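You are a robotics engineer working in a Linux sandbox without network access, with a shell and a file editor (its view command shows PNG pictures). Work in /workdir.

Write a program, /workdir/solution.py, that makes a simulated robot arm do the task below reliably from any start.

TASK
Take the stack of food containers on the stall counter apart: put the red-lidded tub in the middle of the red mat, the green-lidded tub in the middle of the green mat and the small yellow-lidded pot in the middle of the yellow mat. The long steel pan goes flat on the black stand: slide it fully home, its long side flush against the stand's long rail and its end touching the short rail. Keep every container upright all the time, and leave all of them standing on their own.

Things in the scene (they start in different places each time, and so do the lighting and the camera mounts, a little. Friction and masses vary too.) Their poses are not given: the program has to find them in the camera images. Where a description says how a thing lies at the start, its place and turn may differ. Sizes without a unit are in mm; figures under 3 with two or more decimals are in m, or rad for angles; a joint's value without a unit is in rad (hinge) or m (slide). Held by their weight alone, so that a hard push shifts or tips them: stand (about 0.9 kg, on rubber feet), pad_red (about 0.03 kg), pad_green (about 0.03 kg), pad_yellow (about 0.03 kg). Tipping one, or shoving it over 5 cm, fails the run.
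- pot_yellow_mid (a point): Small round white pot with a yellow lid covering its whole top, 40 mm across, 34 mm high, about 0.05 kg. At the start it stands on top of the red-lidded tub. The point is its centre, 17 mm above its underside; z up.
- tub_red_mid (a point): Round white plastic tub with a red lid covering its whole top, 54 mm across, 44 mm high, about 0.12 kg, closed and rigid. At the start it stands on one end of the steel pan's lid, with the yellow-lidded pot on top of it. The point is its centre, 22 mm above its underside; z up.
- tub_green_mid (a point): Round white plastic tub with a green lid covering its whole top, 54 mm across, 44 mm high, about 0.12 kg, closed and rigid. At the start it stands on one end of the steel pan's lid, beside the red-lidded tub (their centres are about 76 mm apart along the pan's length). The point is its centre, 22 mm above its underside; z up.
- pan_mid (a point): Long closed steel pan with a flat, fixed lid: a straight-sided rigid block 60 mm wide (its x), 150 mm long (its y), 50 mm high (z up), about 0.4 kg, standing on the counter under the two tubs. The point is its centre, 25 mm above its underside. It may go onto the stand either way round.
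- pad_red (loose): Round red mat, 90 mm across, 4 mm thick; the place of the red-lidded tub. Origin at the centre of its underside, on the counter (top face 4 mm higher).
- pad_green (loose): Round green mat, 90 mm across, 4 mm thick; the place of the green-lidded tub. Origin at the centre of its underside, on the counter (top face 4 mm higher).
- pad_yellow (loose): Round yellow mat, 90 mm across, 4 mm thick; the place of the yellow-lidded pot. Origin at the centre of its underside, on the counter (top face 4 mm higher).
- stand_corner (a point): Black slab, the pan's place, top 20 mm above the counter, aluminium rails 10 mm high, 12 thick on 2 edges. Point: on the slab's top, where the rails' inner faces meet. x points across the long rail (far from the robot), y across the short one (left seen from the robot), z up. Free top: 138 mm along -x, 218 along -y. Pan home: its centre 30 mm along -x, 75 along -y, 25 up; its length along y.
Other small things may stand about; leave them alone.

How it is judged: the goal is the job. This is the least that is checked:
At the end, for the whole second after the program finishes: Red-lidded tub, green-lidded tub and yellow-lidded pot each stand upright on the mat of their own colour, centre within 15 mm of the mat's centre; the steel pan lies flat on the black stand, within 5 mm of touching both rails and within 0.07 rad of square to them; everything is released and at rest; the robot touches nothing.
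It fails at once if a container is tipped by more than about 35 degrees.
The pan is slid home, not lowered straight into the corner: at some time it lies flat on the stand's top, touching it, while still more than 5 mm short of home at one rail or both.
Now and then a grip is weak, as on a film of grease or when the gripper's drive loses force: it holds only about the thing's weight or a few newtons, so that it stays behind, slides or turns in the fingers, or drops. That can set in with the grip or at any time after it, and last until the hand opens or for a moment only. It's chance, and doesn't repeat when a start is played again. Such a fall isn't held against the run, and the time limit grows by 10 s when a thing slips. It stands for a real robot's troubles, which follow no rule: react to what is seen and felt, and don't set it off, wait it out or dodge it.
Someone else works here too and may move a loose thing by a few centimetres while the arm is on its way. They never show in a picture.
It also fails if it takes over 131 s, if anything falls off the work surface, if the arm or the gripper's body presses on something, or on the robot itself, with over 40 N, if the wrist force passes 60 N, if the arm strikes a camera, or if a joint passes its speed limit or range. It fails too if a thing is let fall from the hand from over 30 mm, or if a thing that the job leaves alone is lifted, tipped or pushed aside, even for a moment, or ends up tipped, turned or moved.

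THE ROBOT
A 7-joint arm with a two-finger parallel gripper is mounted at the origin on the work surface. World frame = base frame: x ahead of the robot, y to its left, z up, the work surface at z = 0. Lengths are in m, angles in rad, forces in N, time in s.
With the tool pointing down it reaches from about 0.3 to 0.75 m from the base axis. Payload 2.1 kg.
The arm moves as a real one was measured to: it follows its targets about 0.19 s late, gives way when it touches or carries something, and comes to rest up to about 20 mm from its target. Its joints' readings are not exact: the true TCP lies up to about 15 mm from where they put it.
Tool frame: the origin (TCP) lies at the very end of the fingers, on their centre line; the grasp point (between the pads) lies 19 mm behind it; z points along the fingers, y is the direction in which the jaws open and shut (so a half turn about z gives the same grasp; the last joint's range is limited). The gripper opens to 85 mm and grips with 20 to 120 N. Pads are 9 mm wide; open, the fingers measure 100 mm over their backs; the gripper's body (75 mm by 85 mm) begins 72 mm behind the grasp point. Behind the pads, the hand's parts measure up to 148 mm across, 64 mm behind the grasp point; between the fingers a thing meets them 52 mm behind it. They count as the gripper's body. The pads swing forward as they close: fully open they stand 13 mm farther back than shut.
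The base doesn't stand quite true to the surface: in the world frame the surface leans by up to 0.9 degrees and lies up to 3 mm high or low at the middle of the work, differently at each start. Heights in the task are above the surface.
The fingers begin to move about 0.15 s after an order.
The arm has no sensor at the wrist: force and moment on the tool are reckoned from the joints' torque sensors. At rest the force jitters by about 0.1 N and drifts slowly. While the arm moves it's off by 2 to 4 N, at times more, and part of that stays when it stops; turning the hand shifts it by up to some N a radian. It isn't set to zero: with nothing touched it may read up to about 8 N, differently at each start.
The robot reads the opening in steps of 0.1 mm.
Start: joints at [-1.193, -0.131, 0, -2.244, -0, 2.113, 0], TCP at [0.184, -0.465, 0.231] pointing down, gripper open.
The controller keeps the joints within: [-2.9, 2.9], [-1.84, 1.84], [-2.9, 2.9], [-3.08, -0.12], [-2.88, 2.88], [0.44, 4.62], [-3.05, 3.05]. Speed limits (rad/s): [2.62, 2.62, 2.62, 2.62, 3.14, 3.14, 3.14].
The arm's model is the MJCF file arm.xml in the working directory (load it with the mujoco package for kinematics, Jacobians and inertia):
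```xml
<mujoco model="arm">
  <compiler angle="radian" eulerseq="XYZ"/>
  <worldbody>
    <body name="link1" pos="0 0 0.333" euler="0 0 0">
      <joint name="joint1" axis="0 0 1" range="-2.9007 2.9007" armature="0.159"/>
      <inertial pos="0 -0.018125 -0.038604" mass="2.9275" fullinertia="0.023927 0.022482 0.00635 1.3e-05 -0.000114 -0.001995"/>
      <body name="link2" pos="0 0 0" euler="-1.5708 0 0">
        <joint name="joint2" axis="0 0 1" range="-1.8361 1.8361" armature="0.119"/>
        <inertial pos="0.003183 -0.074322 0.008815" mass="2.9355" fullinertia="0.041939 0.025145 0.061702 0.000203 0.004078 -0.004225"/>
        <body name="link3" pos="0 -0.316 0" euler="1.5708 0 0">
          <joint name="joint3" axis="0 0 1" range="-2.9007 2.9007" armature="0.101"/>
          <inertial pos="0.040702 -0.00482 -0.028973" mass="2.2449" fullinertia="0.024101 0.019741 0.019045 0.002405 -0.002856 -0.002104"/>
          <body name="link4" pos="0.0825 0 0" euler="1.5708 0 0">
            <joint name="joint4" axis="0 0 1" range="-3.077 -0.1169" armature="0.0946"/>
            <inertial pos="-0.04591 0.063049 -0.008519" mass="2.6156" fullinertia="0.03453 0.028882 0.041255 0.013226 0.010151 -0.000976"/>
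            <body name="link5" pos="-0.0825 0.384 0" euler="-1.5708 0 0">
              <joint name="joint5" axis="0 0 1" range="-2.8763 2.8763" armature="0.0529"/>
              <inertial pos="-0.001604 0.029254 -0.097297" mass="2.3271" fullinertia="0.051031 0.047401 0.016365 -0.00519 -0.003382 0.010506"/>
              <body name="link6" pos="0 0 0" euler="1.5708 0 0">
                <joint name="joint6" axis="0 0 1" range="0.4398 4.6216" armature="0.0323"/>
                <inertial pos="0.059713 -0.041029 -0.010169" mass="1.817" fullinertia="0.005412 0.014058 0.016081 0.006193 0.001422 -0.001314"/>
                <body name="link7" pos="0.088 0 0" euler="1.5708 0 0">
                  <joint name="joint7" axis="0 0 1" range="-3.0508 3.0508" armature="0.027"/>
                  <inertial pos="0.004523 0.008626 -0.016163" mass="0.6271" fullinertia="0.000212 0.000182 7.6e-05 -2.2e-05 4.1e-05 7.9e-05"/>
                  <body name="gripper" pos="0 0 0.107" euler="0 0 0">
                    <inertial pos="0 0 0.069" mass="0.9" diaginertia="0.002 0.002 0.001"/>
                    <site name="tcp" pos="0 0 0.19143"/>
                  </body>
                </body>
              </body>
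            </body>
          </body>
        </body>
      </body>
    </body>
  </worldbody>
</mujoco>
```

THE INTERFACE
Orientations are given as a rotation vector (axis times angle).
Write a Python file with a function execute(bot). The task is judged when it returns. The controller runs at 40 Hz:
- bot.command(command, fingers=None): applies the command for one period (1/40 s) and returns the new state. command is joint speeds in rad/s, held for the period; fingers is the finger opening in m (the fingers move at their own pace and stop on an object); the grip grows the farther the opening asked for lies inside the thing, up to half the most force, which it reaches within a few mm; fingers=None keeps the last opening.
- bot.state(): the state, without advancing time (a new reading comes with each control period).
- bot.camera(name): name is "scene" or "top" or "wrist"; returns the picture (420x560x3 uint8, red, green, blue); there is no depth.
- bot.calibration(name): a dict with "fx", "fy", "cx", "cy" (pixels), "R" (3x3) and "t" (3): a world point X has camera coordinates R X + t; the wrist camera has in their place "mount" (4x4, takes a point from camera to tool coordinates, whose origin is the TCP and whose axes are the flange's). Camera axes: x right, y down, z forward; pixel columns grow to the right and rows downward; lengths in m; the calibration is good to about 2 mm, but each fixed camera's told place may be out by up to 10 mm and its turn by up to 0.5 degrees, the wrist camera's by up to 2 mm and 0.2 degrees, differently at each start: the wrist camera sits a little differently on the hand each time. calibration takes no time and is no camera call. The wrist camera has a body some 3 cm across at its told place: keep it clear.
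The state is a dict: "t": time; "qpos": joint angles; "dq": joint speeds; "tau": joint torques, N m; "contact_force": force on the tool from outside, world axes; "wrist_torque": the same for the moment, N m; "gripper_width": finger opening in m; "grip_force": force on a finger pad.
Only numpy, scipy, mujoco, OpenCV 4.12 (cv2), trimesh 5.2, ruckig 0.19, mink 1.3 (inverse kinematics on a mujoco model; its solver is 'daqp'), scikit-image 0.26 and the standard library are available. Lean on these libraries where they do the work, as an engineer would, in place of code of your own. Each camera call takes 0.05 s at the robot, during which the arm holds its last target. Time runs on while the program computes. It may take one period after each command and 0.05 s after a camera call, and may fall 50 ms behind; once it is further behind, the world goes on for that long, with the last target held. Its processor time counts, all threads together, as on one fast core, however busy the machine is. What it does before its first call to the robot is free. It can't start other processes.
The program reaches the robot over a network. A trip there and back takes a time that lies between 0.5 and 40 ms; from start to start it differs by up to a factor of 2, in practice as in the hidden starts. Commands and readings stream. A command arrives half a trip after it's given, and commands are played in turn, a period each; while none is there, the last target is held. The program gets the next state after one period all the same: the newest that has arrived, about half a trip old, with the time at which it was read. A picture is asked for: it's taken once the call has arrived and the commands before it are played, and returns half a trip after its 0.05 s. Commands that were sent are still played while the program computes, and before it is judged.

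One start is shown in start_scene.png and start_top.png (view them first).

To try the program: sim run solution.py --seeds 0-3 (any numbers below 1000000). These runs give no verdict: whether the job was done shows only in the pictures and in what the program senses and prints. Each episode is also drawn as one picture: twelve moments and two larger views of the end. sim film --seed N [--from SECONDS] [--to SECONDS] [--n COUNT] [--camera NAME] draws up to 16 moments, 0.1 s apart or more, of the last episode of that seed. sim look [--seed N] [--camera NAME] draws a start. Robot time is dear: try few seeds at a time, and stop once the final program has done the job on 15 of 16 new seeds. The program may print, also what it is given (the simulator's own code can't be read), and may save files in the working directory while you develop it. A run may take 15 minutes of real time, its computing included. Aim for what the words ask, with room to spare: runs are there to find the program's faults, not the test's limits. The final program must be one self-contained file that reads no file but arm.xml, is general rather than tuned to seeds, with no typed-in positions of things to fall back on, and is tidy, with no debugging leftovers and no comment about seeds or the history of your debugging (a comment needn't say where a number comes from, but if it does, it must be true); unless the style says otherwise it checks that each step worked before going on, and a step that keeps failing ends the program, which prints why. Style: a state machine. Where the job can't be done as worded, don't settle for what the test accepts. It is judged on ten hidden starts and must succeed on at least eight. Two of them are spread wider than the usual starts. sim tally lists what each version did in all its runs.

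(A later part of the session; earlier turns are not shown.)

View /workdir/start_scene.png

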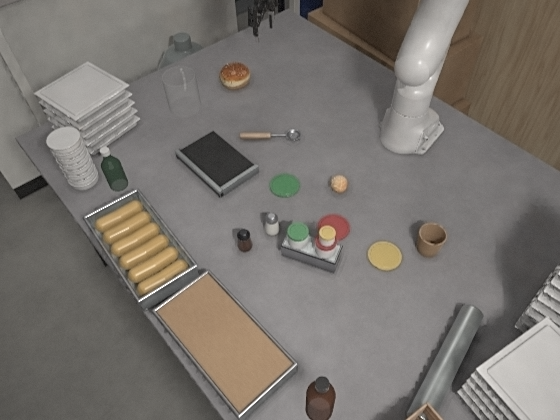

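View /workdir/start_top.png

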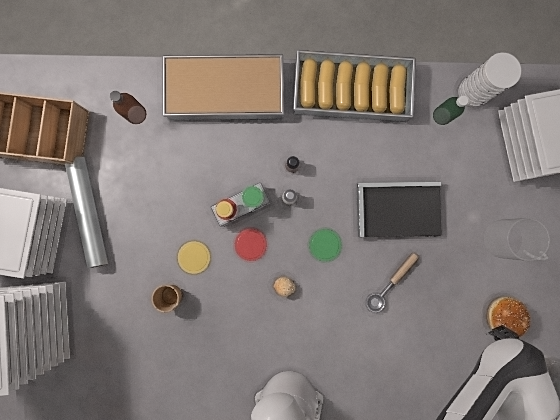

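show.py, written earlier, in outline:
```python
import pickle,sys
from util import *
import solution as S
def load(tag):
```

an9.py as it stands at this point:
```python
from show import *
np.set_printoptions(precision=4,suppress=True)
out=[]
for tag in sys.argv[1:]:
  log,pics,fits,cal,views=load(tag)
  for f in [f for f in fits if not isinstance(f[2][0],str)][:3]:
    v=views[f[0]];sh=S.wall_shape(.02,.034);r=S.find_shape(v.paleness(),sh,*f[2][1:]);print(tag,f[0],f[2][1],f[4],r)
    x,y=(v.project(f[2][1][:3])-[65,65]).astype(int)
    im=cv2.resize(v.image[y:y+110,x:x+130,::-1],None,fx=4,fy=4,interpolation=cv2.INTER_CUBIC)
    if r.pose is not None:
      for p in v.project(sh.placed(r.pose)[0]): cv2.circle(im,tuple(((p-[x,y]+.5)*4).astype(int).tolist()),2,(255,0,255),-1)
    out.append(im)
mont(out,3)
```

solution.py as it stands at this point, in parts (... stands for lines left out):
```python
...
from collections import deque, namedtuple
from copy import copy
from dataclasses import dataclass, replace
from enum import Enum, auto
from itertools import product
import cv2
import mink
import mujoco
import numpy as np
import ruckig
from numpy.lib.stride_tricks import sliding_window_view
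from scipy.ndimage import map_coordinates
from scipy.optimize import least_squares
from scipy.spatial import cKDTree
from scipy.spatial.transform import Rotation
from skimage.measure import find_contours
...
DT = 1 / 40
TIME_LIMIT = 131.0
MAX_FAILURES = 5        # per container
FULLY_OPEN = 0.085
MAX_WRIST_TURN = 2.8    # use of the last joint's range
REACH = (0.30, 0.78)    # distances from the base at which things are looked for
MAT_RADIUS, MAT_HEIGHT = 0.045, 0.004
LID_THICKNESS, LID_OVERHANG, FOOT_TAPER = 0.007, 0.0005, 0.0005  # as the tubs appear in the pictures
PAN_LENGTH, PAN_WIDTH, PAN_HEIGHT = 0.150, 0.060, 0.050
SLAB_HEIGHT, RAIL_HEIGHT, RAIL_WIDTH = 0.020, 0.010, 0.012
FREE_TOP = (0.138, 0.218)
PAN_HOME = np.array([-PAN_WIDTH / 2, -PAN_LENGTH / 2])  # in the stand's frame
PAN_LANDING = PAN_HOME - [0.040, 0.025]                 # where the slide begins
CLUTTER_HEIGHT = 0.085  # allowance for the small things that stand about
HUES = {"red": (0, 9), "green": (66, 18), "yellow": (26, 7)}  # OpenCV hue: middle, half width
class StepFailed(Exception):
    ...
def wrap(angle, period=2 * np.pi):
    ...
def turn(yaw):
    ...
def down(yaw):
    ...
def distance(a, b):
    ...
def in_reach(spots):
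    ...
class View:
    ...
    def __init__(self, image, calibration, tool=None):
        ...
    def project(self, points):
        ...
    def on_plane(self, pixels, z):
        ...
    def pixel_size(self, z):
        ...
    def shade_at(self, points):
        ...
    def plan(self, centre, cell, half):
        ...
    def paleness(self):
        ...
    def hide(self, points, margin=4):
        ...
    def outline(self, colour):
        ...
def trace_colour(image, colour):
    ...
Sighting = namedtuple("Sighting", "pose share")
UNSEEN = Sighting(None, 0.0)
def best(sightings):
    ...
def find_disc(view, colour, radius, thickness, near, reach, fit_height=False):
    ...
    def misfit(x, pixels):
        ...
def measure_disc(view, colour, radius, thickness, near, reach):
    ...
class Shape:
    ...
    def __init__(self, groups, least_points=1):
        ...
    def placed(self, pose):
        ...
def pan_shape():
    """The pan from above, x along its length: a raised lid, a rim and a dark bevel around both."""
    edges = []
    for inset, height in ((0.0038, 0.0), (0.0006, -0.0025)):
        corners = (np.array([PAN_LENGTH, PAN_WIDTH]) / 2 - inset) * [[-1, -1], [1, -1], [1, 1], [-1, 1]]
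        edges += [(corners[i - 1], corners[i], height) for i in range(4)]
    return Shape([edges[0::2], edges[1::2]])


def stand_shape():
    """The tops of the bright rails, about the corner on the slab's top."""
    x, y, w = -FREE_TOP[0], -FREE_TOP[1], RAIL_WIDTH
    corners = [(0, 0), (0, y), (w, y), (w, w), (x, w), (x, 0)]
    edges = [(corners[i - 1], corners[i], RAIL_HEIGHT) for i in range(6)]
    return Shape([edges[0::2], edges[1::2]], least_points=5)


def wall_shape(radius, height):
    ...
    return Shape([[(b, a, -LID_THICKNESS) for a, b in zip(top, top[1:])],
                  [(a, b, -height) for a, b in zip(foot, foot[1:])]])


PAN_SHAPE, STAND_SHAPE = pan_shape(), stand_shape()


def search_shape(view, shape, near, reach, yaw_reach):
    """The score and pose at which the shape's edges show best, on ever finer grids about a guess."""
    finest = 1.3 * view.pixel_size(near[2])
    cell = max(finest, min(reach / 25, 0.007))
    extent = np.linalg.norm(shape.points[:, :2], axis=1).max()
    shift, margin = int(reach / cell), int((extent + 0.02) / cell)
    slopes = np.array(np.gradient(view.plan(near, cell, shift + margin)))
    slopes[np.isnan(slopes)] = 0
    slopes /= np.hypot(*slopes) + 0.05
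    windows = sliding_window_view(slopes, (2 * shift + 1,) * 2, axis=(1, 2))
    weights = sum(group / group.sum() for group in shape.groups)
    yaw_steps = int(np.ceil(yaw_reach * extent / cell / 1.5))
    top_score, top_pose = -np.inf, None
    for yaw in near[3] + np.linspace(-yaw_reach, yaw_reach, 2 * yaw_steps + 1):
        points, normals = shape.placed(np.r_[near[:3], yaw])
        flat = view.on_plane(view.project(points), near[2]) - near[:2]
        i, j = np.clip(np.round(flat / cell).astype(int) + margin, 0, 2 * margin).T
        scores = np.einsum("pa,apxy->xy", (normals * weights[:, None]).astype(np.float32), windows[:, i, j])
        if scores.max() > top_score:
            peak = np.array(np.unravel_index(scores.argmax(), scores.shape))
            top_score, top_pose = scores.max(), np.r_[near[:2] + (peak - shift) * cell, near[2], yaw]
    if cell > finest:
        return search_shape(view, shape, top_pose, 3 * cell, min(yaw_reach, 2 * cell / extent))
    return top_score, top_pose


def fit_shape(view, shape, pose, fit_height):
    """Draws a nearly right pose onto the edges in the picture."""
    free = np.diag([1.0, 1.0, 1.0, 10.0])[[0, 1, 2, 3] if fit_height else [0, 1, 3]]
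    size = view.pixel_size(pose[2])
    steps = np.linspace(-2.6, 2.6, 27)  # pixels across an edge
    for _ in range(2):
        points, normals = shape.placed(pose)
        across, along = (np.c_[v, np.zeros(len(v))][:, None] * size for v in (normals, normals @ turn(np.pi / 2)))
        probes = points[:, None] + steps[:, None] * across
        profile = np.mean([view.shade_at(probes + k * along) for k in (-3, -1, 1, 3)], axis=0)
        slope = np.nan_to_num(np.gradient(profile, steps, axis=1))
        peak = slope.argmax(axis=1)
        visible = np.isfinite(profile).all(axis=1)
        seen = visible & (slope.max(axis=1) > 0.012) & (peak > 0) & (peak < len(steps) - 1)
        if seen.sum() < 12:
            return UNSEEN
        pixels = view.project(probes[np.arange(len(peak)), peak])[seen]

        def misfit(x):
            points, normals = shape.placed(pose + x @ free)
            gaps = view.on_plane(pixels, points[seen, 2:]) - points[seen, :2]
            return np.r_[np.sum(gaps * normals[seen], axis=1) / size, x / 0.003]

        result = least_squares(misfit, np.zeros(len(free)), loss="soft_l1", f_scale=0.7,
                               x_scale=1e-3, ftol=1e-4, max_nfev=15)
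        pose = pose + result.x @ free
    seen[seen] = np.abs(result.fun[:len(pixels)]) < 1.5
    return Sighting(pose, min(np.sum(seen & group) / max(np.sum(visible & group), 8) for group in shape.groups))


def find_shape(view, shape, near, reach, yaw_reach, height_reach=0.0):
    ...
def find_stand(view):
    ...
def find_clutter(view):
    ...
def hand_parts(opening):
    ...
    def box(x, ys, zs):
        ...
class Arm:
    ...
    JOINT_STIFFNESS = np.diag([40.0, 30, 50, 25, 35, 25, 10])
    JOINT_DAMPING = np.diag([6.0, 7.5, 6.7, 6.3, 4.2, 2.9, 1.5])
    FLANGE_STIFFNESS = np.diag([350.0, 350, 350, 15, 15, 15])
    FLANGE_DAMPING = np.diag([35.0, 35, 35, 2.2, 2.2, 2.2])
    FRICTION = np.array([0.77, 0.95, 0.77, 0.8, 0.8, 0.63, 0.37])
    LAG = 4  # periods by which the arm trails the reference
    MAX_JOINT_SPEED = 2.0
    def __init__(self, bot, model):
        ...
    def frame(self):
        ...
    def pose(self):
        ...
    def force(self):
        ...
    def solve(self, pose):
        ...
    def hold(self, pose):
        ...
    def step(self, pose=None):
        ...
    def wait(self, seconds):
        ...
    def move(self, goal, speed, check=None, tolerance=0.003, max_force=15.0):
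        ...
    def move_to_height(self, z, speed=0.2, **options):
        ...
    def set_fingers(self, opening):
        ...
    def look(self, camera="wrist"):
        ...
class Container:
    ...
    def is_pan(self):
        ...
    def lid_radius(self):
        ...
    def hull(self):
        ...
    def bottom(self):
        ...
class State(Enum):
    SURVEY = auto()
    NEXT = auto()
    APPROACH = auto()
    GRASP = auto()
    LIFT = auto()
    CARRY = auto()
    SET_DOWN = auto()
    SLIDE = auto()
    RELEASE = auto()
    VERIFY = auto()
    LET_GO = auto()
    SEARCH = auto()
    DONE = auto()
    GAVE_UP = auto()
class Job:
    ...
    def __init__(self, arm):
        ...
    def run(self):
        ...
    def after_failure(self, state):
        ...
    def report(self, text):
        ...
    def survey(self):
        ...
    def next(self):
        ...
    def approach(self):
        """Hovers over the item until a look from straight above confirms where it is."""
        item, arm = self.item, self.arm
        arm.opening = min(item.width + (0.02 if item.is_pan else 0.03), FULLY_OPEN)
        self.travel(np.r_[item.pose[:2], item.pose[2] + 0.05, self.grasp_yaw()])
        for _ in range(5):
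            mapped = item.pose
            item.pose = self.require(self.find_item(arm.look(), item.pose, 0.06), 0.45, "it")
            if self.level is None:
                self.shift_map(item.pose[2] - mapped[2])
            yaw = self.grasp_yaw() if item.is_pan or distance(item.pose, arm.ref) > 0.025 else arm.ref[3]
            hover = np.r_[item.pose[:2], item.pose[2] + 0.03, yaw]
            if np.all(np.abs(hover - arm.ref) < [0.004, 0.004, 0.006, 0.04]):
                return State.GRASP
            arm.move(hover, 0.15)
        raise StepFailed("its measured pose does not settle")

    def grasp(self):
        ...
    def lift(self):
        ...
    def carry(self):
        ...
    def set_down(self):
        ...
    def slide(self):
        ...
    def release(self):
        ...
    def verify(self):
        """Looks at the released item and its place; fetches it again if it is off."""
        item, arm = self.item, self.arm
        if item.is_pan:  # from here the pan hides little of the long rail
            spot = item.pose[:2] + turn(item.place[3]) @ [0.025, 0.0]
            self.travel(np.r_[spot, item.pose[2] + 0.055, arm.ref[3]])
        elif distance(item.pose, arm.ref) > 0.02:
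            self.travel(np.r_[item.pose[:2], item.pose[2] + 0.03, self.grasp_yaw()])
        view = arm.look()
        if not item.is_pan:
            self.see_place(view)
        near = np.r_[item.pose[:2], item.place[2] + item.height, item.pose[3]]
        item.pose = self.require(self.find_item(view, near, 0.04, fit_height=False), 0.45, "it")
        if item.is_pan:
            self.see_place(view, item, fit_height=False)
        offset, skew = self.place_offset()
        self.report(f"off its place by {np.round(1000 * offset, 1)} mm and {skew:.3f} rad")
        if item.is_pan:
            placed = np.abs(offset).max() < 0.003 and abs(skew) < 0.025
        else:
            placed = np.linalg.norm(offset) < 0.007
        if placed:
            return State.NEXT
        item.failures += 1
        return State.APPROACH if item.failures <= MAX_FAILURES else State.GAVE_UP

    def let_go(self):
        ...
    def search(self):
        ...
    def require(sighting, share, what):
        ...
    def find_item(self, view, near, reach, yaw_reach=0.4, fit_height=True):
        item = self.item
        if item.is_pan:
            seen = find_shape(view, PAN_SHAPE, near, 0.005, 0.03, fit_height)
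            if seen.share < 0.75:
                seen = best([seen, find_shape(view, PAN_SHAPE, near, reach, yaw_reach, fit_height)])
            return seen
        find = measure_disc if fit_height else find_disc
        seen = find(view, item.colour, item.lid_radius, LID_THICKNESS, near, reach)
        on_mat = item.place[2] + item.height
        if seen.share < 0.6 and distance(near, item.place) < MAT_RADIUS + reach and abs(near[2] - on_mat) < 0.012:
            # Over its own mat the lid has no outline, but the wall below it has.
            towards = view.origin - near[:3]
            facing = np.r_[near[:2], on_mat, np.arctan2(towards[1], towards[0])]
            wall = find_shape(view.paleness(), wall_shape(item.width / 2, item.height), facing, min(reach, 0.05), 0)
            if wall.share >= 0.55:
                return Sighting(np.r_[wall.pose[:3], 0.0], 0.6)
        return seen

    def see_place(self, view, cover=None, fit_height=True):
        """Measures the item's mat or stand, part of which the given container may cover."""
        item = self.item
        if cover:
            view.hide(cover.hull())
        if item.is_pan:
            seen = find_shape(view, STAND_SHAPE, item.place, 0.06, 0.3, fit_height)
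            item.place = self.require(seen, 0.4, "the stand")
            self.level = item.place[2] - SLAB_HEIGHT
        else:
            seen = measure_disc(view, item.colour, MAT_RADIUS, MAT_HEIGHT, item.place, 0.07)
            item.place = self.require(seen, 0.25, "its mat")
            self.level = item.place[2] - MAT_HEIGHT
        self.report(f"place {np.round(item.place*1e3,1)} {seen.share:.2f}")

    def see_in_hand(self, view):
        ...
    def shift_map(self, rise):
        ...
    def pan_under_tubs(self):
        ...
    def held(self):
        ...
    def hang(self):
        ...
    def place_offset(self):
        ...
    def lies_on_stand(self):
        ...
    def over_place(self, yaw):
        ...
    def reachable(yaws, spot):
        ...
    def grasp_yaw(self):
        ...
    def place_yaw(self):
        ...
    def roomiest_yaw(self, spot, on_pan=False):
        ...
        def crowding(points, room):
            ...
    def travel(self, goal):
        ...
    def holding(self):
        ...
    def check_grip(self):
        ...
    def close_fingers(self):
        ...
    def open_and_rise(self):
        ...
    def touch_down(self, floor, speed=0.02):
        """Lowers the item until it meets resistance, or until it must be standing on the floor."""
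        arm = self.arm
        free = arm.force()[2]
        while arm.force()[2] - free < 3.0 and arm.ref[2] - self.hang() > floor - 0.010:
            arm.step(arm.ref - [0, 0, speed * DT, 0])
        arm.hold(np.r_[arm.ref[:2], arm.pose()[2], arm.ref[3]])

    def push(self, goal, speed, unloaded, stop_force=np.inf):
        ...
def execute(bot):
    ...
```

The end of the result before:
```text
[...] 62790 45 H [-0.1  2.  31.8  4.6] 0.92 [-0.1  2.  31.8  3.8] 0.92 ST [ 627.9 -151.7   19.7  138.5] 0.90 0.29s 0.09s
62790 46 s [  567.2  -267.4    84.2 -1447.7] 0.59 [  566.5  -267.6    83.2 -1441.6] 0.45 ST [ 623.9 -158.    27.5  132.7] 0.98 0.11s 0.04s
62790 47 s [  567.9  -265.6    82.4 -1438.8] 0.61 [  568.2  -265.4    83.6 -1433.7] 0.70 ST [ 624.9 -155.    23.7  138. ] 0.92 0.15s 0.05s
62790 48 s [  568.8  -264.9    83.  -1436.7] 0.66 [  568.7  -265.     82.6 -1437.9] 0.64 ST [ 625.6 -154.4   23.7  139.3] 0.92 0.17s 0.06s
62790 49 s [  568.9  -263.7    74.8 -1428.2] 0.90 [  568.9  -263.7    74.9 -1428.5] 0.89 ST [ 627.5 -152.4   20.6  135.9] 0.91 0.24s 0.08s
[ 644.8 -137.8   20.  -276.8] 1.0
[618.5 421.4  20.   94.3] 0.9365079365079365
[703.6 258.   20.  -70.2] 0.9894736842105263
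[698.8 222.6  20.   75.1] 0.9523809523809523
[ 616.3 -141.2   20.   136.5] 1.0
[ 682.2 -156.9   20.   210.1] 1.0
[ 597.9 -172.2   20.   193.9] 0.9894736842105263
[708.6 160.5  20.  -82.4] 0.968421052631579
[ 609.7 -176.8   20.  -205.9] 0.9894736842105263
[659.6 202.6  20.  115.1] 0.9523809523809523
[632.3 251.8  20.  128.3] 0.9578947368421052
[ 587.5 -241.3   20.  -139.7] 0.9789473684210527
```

```bash
cd /workdir; python - <<'E'
s=open('solution.py').read()
def rep(a,b):
    global s
    assert s.count(a)==1,a
    s=s.replace(a,b)
def block(a,b,new):
    global s
    i=s.index(a);j=s.index(b,i);s=s[:i]+new+s[j:]
rep("(0.0006, -0.0025)","(0.0006, -0.001)")
rep("least_points=5","least_points=12")
block("def search_shape","def fit_shape",'''def search_shape(view, shape, near, reach, yaw_reach, leads=5):
    """The score and pose at which the shape's edges show best. A coarse grid about the guess
    gives a few leads, which are followed on finer grids."""
    finest = 1.3 * view.pixel_size(near[2])
    cell = max(finest, reach / 40)
    extent = np.linalg.norm(shape.points[:, :2], axis=1).max()
    shift, margin = int(reach / cell), int((extent + 0.02) / cell)
    slopes = np.array(np.gradient(view.plan(near, cell, shift + margin)))
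    slopes[np.isnan(slopes)] = 0
    slopes /= np.hypot(*slopes) + 0.05
    windows = sliding_window_view(slopes, (2 * shift + 1,) * 2, axis=(1, 2))
    weights = sum(group / group.sum() for group in shape.groups)[:, None]
    yaws = near[3] + np.linspace(-yaw_reach, yaw_reach, 2 * int(np.ceil(yaw_reach * extent / cell / 1.5)) + 1)
    scores = []
    for yaw in yaws:
        points, normals = shape.placed(np.r_[near[:3], yaw])
        flat = view.on_plane(view.project(points), near[2]) - near[:2]
        i, j = np.clip(np.round(flat / cell).astype(int) + margin, 0, 2 * margin).T
        scores.append(np.einsum("pa,apxy->xy", np.float32(normals * weights), windows[:, i, j]))
    scores, results = np.array(scores), []
    for _ in range(leads):
        k, i, j = np.unravel_index(scores.argmax(), scores.shape)
        pose = np.r_[near[:2] + (np.array([i, j]) - shift) * cell, near[2], yaws[k]]
        if cell == finest:
            return scores[k, i, j], pose
        results.append(search_shape(view, shape, pose, 3 * cell, min(yaw_reach, 2 * cell / extent), 1))
        scores[:, max(i - 3, 0):i + 4, max(j - 3, 0):j + 4] = -np.inf
    return max(results, key=lambda result: result[0])


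''')
open('solution.py','w').write(s)
E
cat > an12.py <<'E'
from show import *
import time
np.set_printoptions(precision=1,suppress=True)
rng=np.random.default_rng(0)
for tag,idx in [('s1',[(44,'t'),(45,'t'),(55,'s'),(57,'s')]),('49574',[(26,'t'),(27,'t'),(34,'s')]),('62790',[(28,'t'),(29,'t'),(31,'t'),(32,'t'),(46,'s'),(48,'s')])]:
    log,pics,fits,cal,views=load(tag)
    T0={'s1':([.6091,-.2212,.052,1.4694],[.59,.324,.075,-1.438]),'49574':([.6677,-.1993,.053,.6819],[.64,.148,.073,-1.458]),'62790':([.6229,.1769,.053,-.1686],[.567,-.264,.075,-1.431])}[tag]
    for i,k in idx:
        near=np.array(T0[k=='s']);o=[]
        for amp,args in(([.03,.03,.007,.2],(.06,.4)),([.06,.06,.007,1.4],(.12,1.57))):
            t0=time.time();R=[S.find_shape(views[i],S.PAN_SHAPE,near+rng.uniform(-1,1,4)*amp,*args,.012) for _ in range(5)]
            o.append(' '.join('%.0f/%.0f/%.2f'%(S.distance(r.pose,near)*1e3,(r.pose[2]-near[2])*1e3,r.share) if r.pose is not None else 'None' for r in R)+' %.2fs |'%((time.time()-t0)/5))
        print(tag,i,*o)
E
OMP_NUM_THREADS=1 python an11.py | cut -c1-170 & OMP_NUM_THREADS=1 python an12.py > o12; wait; cat o12
```

```text
s1 44 t [ 609.3 -222.    52.3 1468.3] 0.66 [ 609.3 -221.9   52.3 1468.3] 0.66 0.07s
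s1 45 t [ 609.  -221.4   53.4 1468.8] 0.53 [ 609.2 -221.3   52.2 1468.5] 0.74 0.09s
s1 46 t [ 609.9 -219.7   52.5 1472.7] 1.00 [ 609.9 -219.7   52.5 1472.8] 0.91 0.16s
s1 47 h [-2.3  0.4 29.6  2.8] 0.91 [-2.3  0.4 29.6  2.7] 0.98 0.11s
s1 48 h [-2.3  0.5 29.6  2.9] 0.98 [-2.3  0.5 29.6  2.6] 0.91 0.11s
s1 49 H [-2.1  0.7 30.1  6.4] 0.95 [-2.1  0.7 30.1  6.2] 0.94 ST [601.4 400.1  24.5 134.5] 0.99 0.26s 0.11s
s1 50 H [-2.1  0.6 30.1  4.9] 0.95 [-2.1  0.6 30.2  4.1] 0.95 ST [601.2 399.9  23.2 134.8] 0.97 0.23s 0.10s
s1 52 H [-2.2  0.4 30.5  3.4] 0.91 [-2.3  0.4 30.5  3.6] 0.86 ST [605.2 382.6  17.6 139. ] 0.17 0.34s 0.10s
s1 54 H [-1.9  0.4 27.3  2.3] 0.86 [-1.9  0.4 27.2  2.1] 0.86 ST [604.  403.3  14.  140.1] 0.00 0.39s 0.10s
s1 55 s [  590.5   323.3    74.8 -1438.1] 0.73 [  590.2   323.3    76.5 -1437.2] 0.75 ST [610.6 401.7  24.5 133.4] 1.00 0.22s 0.06s
s1 57 s [  590.2   324.3    74.8 -1435.5] 0.77 [  590.2   324.3    74.7 -1435.4] 0.97 ST [606.6 403.1  15.8 135.4] 1.00 0.28s 0.08s
s1 58 s [  589.4   325.9    73.7 -1434. ] 0.99 [  589.4   325.9    73.7 -1434.1] 1.00 ST [605.7 404.   17.3 135.6] 1.00 0.41s 0.13s
49574 26 t [ 664.4 -202.3   47.4  679. ] 0.52 [ 666.5 -200.6   51.4  682.3] 0.77 0.09s
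49574 27 t [ 667.5 -199.5   53.   682.8] 0.84 [ 667.5 -199.5   53.4  682.6] 0.66 0.11s
49574 28 t [ 667.5 -197.9   54.9  683. ] 0.94 [ 667.5 -197.9   54.9  683.3] 0.94 0.17s
49574 29 h [-0.3  3.8 23.7 -0.9] 0.86 [-0.3  1.3 31.4 -0.9] 0.93 0.10s
49574 31 H [-0.8  1.3 31.5  0.4] 0.98 [-0.8  1.3 31.5  0.4] 0.98 ST [665.4 227.6  22.7 107.7] 1.00 0.22s 0.09s
49574 32 H [-0.8  1.3 31.5 -0.4] 0.98 [-0.8  1.3 31.5 -0.4] 0.98 ST [664.9 229.5  22.4 110.8] 0.99 0.26s 0.10s
49574 33 H [-0.8  1.3 20.1 -0.5] 0.99 [-0.8  1.3 20.1 -0.5] 0.99 ST [664.4 230.9  22.7 114.7] 1.00 0.38s 0.10s
49574 34 s [  640.8   145.3    72.6 -1458.8] 0.55 [  640.5   145.2    69.6 -1466. ] 0.61 ST [663.7 227.4  18.1 108.7] 0.79 0.19s 0.05s
62790 28 t [ 623.6  175.8   52.4 -168.2] 0.68 [ 623.6  175.8   52.6 -168.4] 0.70 0.08s
62790 29 t [ 624.1  173.4   53.  -171.3] 0.52 [ 624.1  173.4   52.9 -171.7] 0.55 0.06s
62790 30 t [ 623.1  176.3   52.3 -167.6] 0.61 [ 623.1  176.2   53.3 -167.2] 0.70 0.09s
62790 31 t [ 623.   176.9   53.2 -167.2] 0.55 [ 623.1  176.9   53.2 -167.2] 0.80 0.10s
62790 33 t [ 623.   176.3   52.3 -167.1] 0.61 [ 623.   176.3   52.  -167. ] 0.64 0.09s
62790 38 t [ 622.9  176.9   53.1 -166.8] 0.84 [ 622.8  177.    52.3 -167.1] 0.77 0.10s
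62790 39 t [ 622.3  178.4   53.6 -166.3] 0.95 [ 622.3  178.3   53.6 -166.8] 0.95 0.16s
62790 40 h [-1.   2.  32.6  4.2] 0.77 [-1.   2.  32.6  4.1] 0.77 0.10s
62790 42 H [-1.5  2.1 31.7  8.2] 0.82 [-1.5  2.1 31.5  7.7] 0.83 ST [ 625.3 -155.1   24.2  133.5] 0.95 0.23s 0.10s
62790 43 H [-1.5  2.  31.2  4.6] 0.95 [-1.5  2.  31.2  4.7] 0.95 ST [ 625.2 -155.1   23.8  133.2] 1.00 0.24s 0.10s
62790 44 H [-1.5  2.  31.5  8.4] 0.97 [-1.5  2.  31.5  8.2] 0.97 ST [ 625.6 -153.8   24.4  137.7] 0.99 0.34s 0.10s
62790 45 H [-0.1  2.1 31.2  5.9] 0.90 [-0.   2.1 31.3  7.1] 0.89 ST [ 625.7 -152.9   24.3  137.2] 0.92 0.42s 0.10s
62790 46 s [  566.6  -267.6    81.3 -1442.8] 0.48 [  566.1  -267.7    81.7 -1431.5] 0.51 ST [ 624.1 -158.1   27.6  131.3] 0.97 0.19s 0.04s
62790 47 s [  567.   -265.9    78.7 -1428.4] 0.66 [  566.9  -265.9    78.9 -1427.7] 0.64 ST [ 624.4 -155.8   26.6  134.6] 0.89 0.22s 0.07s
62790 48 s [  567.2  -265.2    79.8 -1422.3] 0.59 [  566.9  -265.2    81.  -1422.3] 0.58 ST [ 625.6 -154.4   23.8  139.2] 0.83 0.27s 0.08s
62790 49 s [  568.9  -263.7    74.1 -1427.8] 0.89 [  568.9  -263.8    74.2 -1428.2] 0.90 ST [ 625.7 -153.3   24.4  136.2] 0.94 0.39s 0.11s
[ 644.8 -137.9   20.  -277.6] 0.9901960784313726
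[618.4 421.1  20.   94. ] 0.9
[703.5 257.7  20.  -70.3] 0.9705882352941176
[699.  222.6  20.   73.8] 0.8857142857142857
[ 616.4 -141.1   20.   135.9] 1.0
[ 682.3 -156.8   20.   209.1] 0.9857142857142858
[ 597.9 -172.4   20.   193.6] 0.9705882352941176
[708.8 160.3  20.  -84. ] 0.9411764705882353
[ 610.  -176.6   20.  -207.4] 0.9901960784313726
[659.8 202.5  20.  113.7] 0.8857142857142857
[632.5 252.   20.  127.1] 0.9313725490196079
[ 588.  -241.6   20.  -142.9] 0.9411764705882353
s1 44 1/3/0.82 1/1/0.61 1/0/0.66 1/1/0.61 1/0/0.66 0.07s | 1/2/0.82 1/0/0.66 1/0/0.66 1/0/0.66 1/0/0.68 0.09s |
s1 45 0/-0/0.74 0/-0/0.74 0/2/0.91 0/1/0.53 0/-0/0.74 0.09s | 0/0/0.74 0/-0/0.74 0/-0/0.74 0/-0/0.74 0/0/0.74 0.11s |
s1 55 1/1/0.80 1/1/0.77 1/2/0.75 1/2/0.75 1/-0/0.68 0.08s | 1/1/0.75 1/2/0.75 1/1/0.75 1/1/0.75 1/2/0.75 0.10s |
s1 57 0/-0/0.74 0/-0/0.77 0/1/0.72 0/-0/0.77 0/-0/0.77 0.10s | 0/-0/0.91 0/-0/0.77 0/-0/0.77 0/-0/0.77 0/-1/0.77 0.12s |
49574 26 2/-2/0.77 2/-2/0.77 2/-2/0.77 5/-3/0.43 2/-2/0.77 0.07s | 2/-2/0.77 2/-2/0.77 2/-2/0.77 65/18/0.31 111/-4/0.28 0.10s |
49574 27 0/1/0.64 36/1/0.16 0/-0/0.73 0/0/0.57 0/0/0.64 0.11s | 0/0/0.84 0/0/0.73 65/14/0.29 0/0/0.86 0/0/0.70 0.12s |
49574 34 3/-4/0.59 3/-2/0.50 3/-0/0.52 1/-13/0.50 3/-1/0.50 0.07s | 3/-1/0.55 3/-1/0.55 3/-5/0.55 3/-4/0.58 3/-1/0.52 0.10s |
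62790 28 1/-1/0.73 1/-1/0.75 1/-1/0.73 1/-1/0.73 1/-1/0.70 0.07s | 1/-1/0.73 1/-1/0.75 1/-1/0.75 1/-1/0.75 1/-1/0.75 0.10s |
62790 29 4/-0/0.55 4/-1/0.55 4/-0/0.52 4/0/0.52 4/-0/0.57 0.06s | 4/0/0.59 4/-3/0.52 4/0/0.55 4/-0/0.52 4/0/0.52 0.08s |
62790 31 0/-1/0.77 0/-0/0.84 0/-1/0.77 0/0/0.57 0/1/0.73 0.09s | 0/-1/0.77 0/-1/0.77 0/0/0.80 0/-1/0.77 0/0/0.77 0.11s |
62790 32 4/-0/0.66 4/-0/0.59 4/-0/0.59 4/0/0.55 4/1/0.52 0.05s | 4/0/0.59 4/-0/0.57 4/-0/0.55 4/0/0.55 4/-0/0.55 0.07s |
62790 46 4/5/0.47 4/5/0.47 4/7/0.52 4/5/0.48 4/5/0.48 0.06s | 4/7/0.49 4/6/0.45 4/7/0.46 4/7/0.48 4/5/0.48 0.08s |
62790 48 2/3/0.70 2/4/0.70 2/4/0.69 2/3/0.66 2/4/0.66 0.09s | 1/6/0.58 2/3/0.67 2/3/0.66 2/5/0.61 2/4/0.69 0.12s |
```

```bash
cd /workdir; python - <<'E'
s=open('solution.py').read()
def rep(a,b):
    global s
    assert s.count(a)==1,a
    s=s.replace(a,b)
rep("(0.0006, -0.001)","(0.0006, -0.002)")
rep('''        scores.append(np.einsum("pa,apxy->xy", np.float32(normals * weights), windows[:, i, j]))
''','''        across = np.einsum("pa,apxy->pxy", np.float32(normals * weights), windows[:, i, j])
        # On a coarse grid neighbouring edges merge, and their direction says little.
        scores.append(np.sum(np.abs(across) if cell > finest else across, axis=0))
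''')
rep('''            seen = find_shape(view, PAN_SHAPE, near, 0.005, 0.03, fit_height)
            if seen.share < 0.75:
                seen = best([seen, find_shape(view, PAN_SHAPE, near, reach, yaw_reach, fit_height)])
''','''            height_reach = 0.012 if fit_height else 0.0
            seen = find_shape(view, PAN_SHAPE, near, 0.005, 0.03, height_reach)
            if seen.share < 0.65:
                seen = best([seen, find_shape(view, PAN_SHAPE, near, reach, yaw_reach, height_reach)])
''')
rep("item.place, 0.06, 0.3, fit_height)","item.place, 0.06, 0.3, 0.015 if fit_height else 0.0)")
rep("floor - 0.010","floor - 0.015")
rep('item.pose, 0.06), 0.45, "it")','item.pose, 0.06), 0.4, "it")')
rep('fit_height=False), 0.45, "it")','fit_height=False), 0.4, "it")')
open('solution.py','w').write(s)
E
OMP_NUM_THREADS=1 python an11.py | cut -c1-170 |tail -30 & OMP_NUM_THREADS=1 python an12.py > o12; wait; cat o12;  python an9.py 48086 30869 | cut -c100-
```

```text
49574 33 H [-0.7  1.3 20.6 -0.1] 0.99 [-0.8  1.3 20.6  0. ] 0.99 ST [664.4 230.9  22.7 114.7] 1.00 0.39s 0.09s
49574 34 s [  640.8   145.4    72.  -1459.4] 0.57 [  640.5   145.2    70.8 -1467. ] 0.65 ST [663.7 227.4  18.  108.7] 0.79 0.23s 0.06s
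62790 28 t [ 623.6  175.8   53.4 -167.9] 0.77 [ 623.6  175.8   53.4 -167.9] 0.80 0.11s
62790 29 t [ 624.1  173.3   53.3 -173.3] 0.55 [ 624.1  173.4   53.2 -173.8] 0.55 0.09s
62790 30 t [ 623.1  176.3   52.6 -168. ] 0.77 [ 623.1  176.2   53.4 -167.5] 0.70 0.10s
62790 31 t [ 623.1  176.9   53.8 -167. ] 0.77 [ 623.1  176.8   54.7 -166.4] 0.77 0.12s
62790 33 t [ 623.1  176.2   53.4 -167. ] 0.75 [ 623.   176.2   53.4 -166.9] 0.70 0.11s
62790 38 t [ 622.9  176.9   53.7 -167. ] 0.75 [ 622.9  176.9   53.7 -166.7] 0.75 0.12s
62790 39 t [ 622.4  178.4   54.  -166.7] 0.86 [ 622.4  178.4   54.1 -166.6] 0.91 0.18s
62790 40 h [-1.   2.  33.1  4.1] 0.86 [-1.   2.  33.1  4. ] 0.82 0.10s
62790 42 H [-1.5  2.  31.9  6.3] 0.86 [-1.5  2.1 31.9  6.9] 0.86 ST [ 625.3 -155.1   24.2  133.6] 1.00 0.39s 0.11s
62790 43 H [-1.5  2.  31.7  4.9] 0.95 [-1.5  2.  31.8  5.1] 0.95 ST [ 625.2 -155.1   23.8  133.2] 1.00 0.33s 0.10s
62790 44 H [-1.5  2.  32.   7.3] 0.95 [-1.5  2.  31.9  7.3] 0.95 ST [ 625.6 -153.8   24.4  137.7] 0.99 0.37s 0.10s
62790 45 H [-0.   2.1 31.6  5.2] 0.93 [-0.   2.  31.5  4.2] 0.94 ST [ 625.7 -152.9   24.3  137.2] 0.92 0.50s 0.10s
62790 46 s [  566.7  -267.6    82.1 -1443.5] 0.45 [  566.2  -267.6    81.8 -1431. ] 0.47 ST [ 624.1 -158.1   27.6  131.3] 0.97 0.28s 0.07s
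62790 47 s [  567.9  -265.6    81.  -1440.7] 0.59 [  566.5  -265.8    81.  -1425.2] 0.56 ST [ 624.4 -155.8   26.6  134.6] 0.89 0.32s 0.09s
62790 48 s [  568.8  -264.9    82.2 -1437.5] 0.62 [  568.8  -264.8    82.  -1435.7] 0.64 ST [ 625.6 -154.4   23.8  139.2] 0.83 0.34s 0.09s
62790 49 s [  568.9  -263.7    74.6 -1427.9] 0.91 [  568.9  -263.7    74.5 -1427.9] 0.91 ST [ 625.7 -153.3   24.4  136.3] 0.95 0.47s 0.15s
[ 644.8 -137.9   20.  -277.6] 0.9901960784313726
[618.4 421.1  20.   94. ] 0.9
[703.5 257.7  20.  -70.3] 0.9705882352941176
[699.  222.6  20.   73.8] 0.8857142857142857
[ 616.4 -141.1   20.   135.9] 1.0
[ 682.3 -156.8   20.   209.1] 0.9857142857142858
[ 597.9 -172.4   20.   193.6] 0.9705882352941176
[708.8 160.3  20.  -84. ] 0.9411764705882353
[ 610.  -176.6   20.  -207.4] 0.9901960784313726
[659.8 202.5  20.  113.7] 0.8857142857142857
[632.5 252.   20.  127.1] 0.9313725490196079
[ 588.  -241.6   20.  -142.9] 0.9411764705882353
s1 44 1/2/0.77 1/1/0.68 1/2/0.68 1/1/0.68 1/2/0.73 0.10s | 1/2/0.80 1/1/0.68 1/2/0.75 1/2/0.73 1/1/0.70 0.14s |
s1 45 0/1/0.74 0/1/0.93 0/1/0.74 0/1/0.74 0/2/0.70 0.13s | 0/1/0.74 0/1/0.74 0/1/0.93 0/1/0.86 0/1/0.74 0.17s |
s1 55 1/3/0.75 1/3/0.75 1/3/0.75 1/3/0.74 1/3/0.77 0.11s | 1/2/0.75 1/3/0.75 1/3/0.75 1/3/0.75 1/3/0.75 0.16s |
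s1 57 0/2/0.74 0/2/0.70 0/2/0.86 0/2/0.67 0/0/0.77 0.16s | 0/2/0.67 0/2/0.70 0/2/0.70 0/2/0.74 0/2/0.70 0.19s |
49574 26 5/-2/0.50 2/-1/0.77 2/-1/0.77 2/-0/0.75 5/-3/0.48 0.11s | 2/-0/0.77 2/-0/0.75 2/-0/0.75 2/-1/0.77 5/-2/0.50 0.14s |
49574 27 0/1/0.89 0/1/0.91 4/-4/0.50 0/1/0.77 0/1/0.77 0.12s | 0/1/0.77 0/1/0.91 0/1/0.77 0/1/0.73 0/1/0.80 0.16s |
49574 34 3/-3/0.61 3/-2/0.61 3/-3/0.61 3/-1/0.55 3/-1/0.61 0.09s | 1/3/0.50 3/-1/0.64 3/-0/0.57 3/-2/0.57 3/-0/0.55 0.14s |
62790 28 1/0/0.75 1/1/0.80 1/0/0.75 1/0/0.77 1/0/0.75 0.09s | 1/0/0.80 1/0/0.77 1/0/0.75 1/1/0.80 1/0/0.75 0.15s |
62790 29 4/0/0.57 4/0/0.57 4/0/0.55 4/0/0.59 4/0/0.57 0.08s | 4/0/0.57 4/1/0.59 4/0/0.57 4/0/0.55 4/0/0.55 0.13s |
62790 31 0/1/0.91 0/2/0.77 0/0/0.80 0/1/0.77 0/1/0.77 0.11s | 0/1/0.77 0/2/0.77 0/2/0.77 0/2/0.77 0/2/0.77 0.18s |
62790 32 4/-0/0.57 4/-0/0.59 4/-0/0.59 4/0/0.57 4/0/0.55 0.09s | 4/0/0.59 4/-0/0.59 4/0/0.55 4/-0/0.57 4/0/0.55 0.12s |
62790 46 4/8/0.47 4/7/0.43 4/7/0.47 4/7/0.45 4/8/0.49 0.09s | 4/7/0.44 4/7/0.45 4/7/0.48 4/7/0.47 4/7/0.45 0.11s |
62790 48 1/7/0.59 1/7/0.59 1/7/0.58 2/5/0.66 2/5/0.66 0.10s | 2/7/0.62 2/4/0.69 2/4/0.68 2/5/0.61 2/8/0.71 0.15s |
ghting(pose=array([0.5134, 0.0663, 0.0453, 1.6928]), share=np.float64(0.875))
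ighting(pose=array([0.5135, 0.0622, 0.0413, 1.6618]), share=np.float64(0.6875))
ghting(pose=array([0.5135, 0.0658, 0.0613, 1.6618]), share=np.float64(0.625))
0.375)) Sighting(pose=array([ 0.4575, -0.1849,  0.0388,  1.8432]), share=np.float64(0.875))
(0.625)) Sighting(pose=array([ 0.4562, -0.1883,  0.0348,  1.8271]), share=np.float64(0.6875))
(0.5)) Sighting(pose=array([ 0.455 , -0.185 ,  0.0548,  1.8271]), share=np.float64(0.5625))
```

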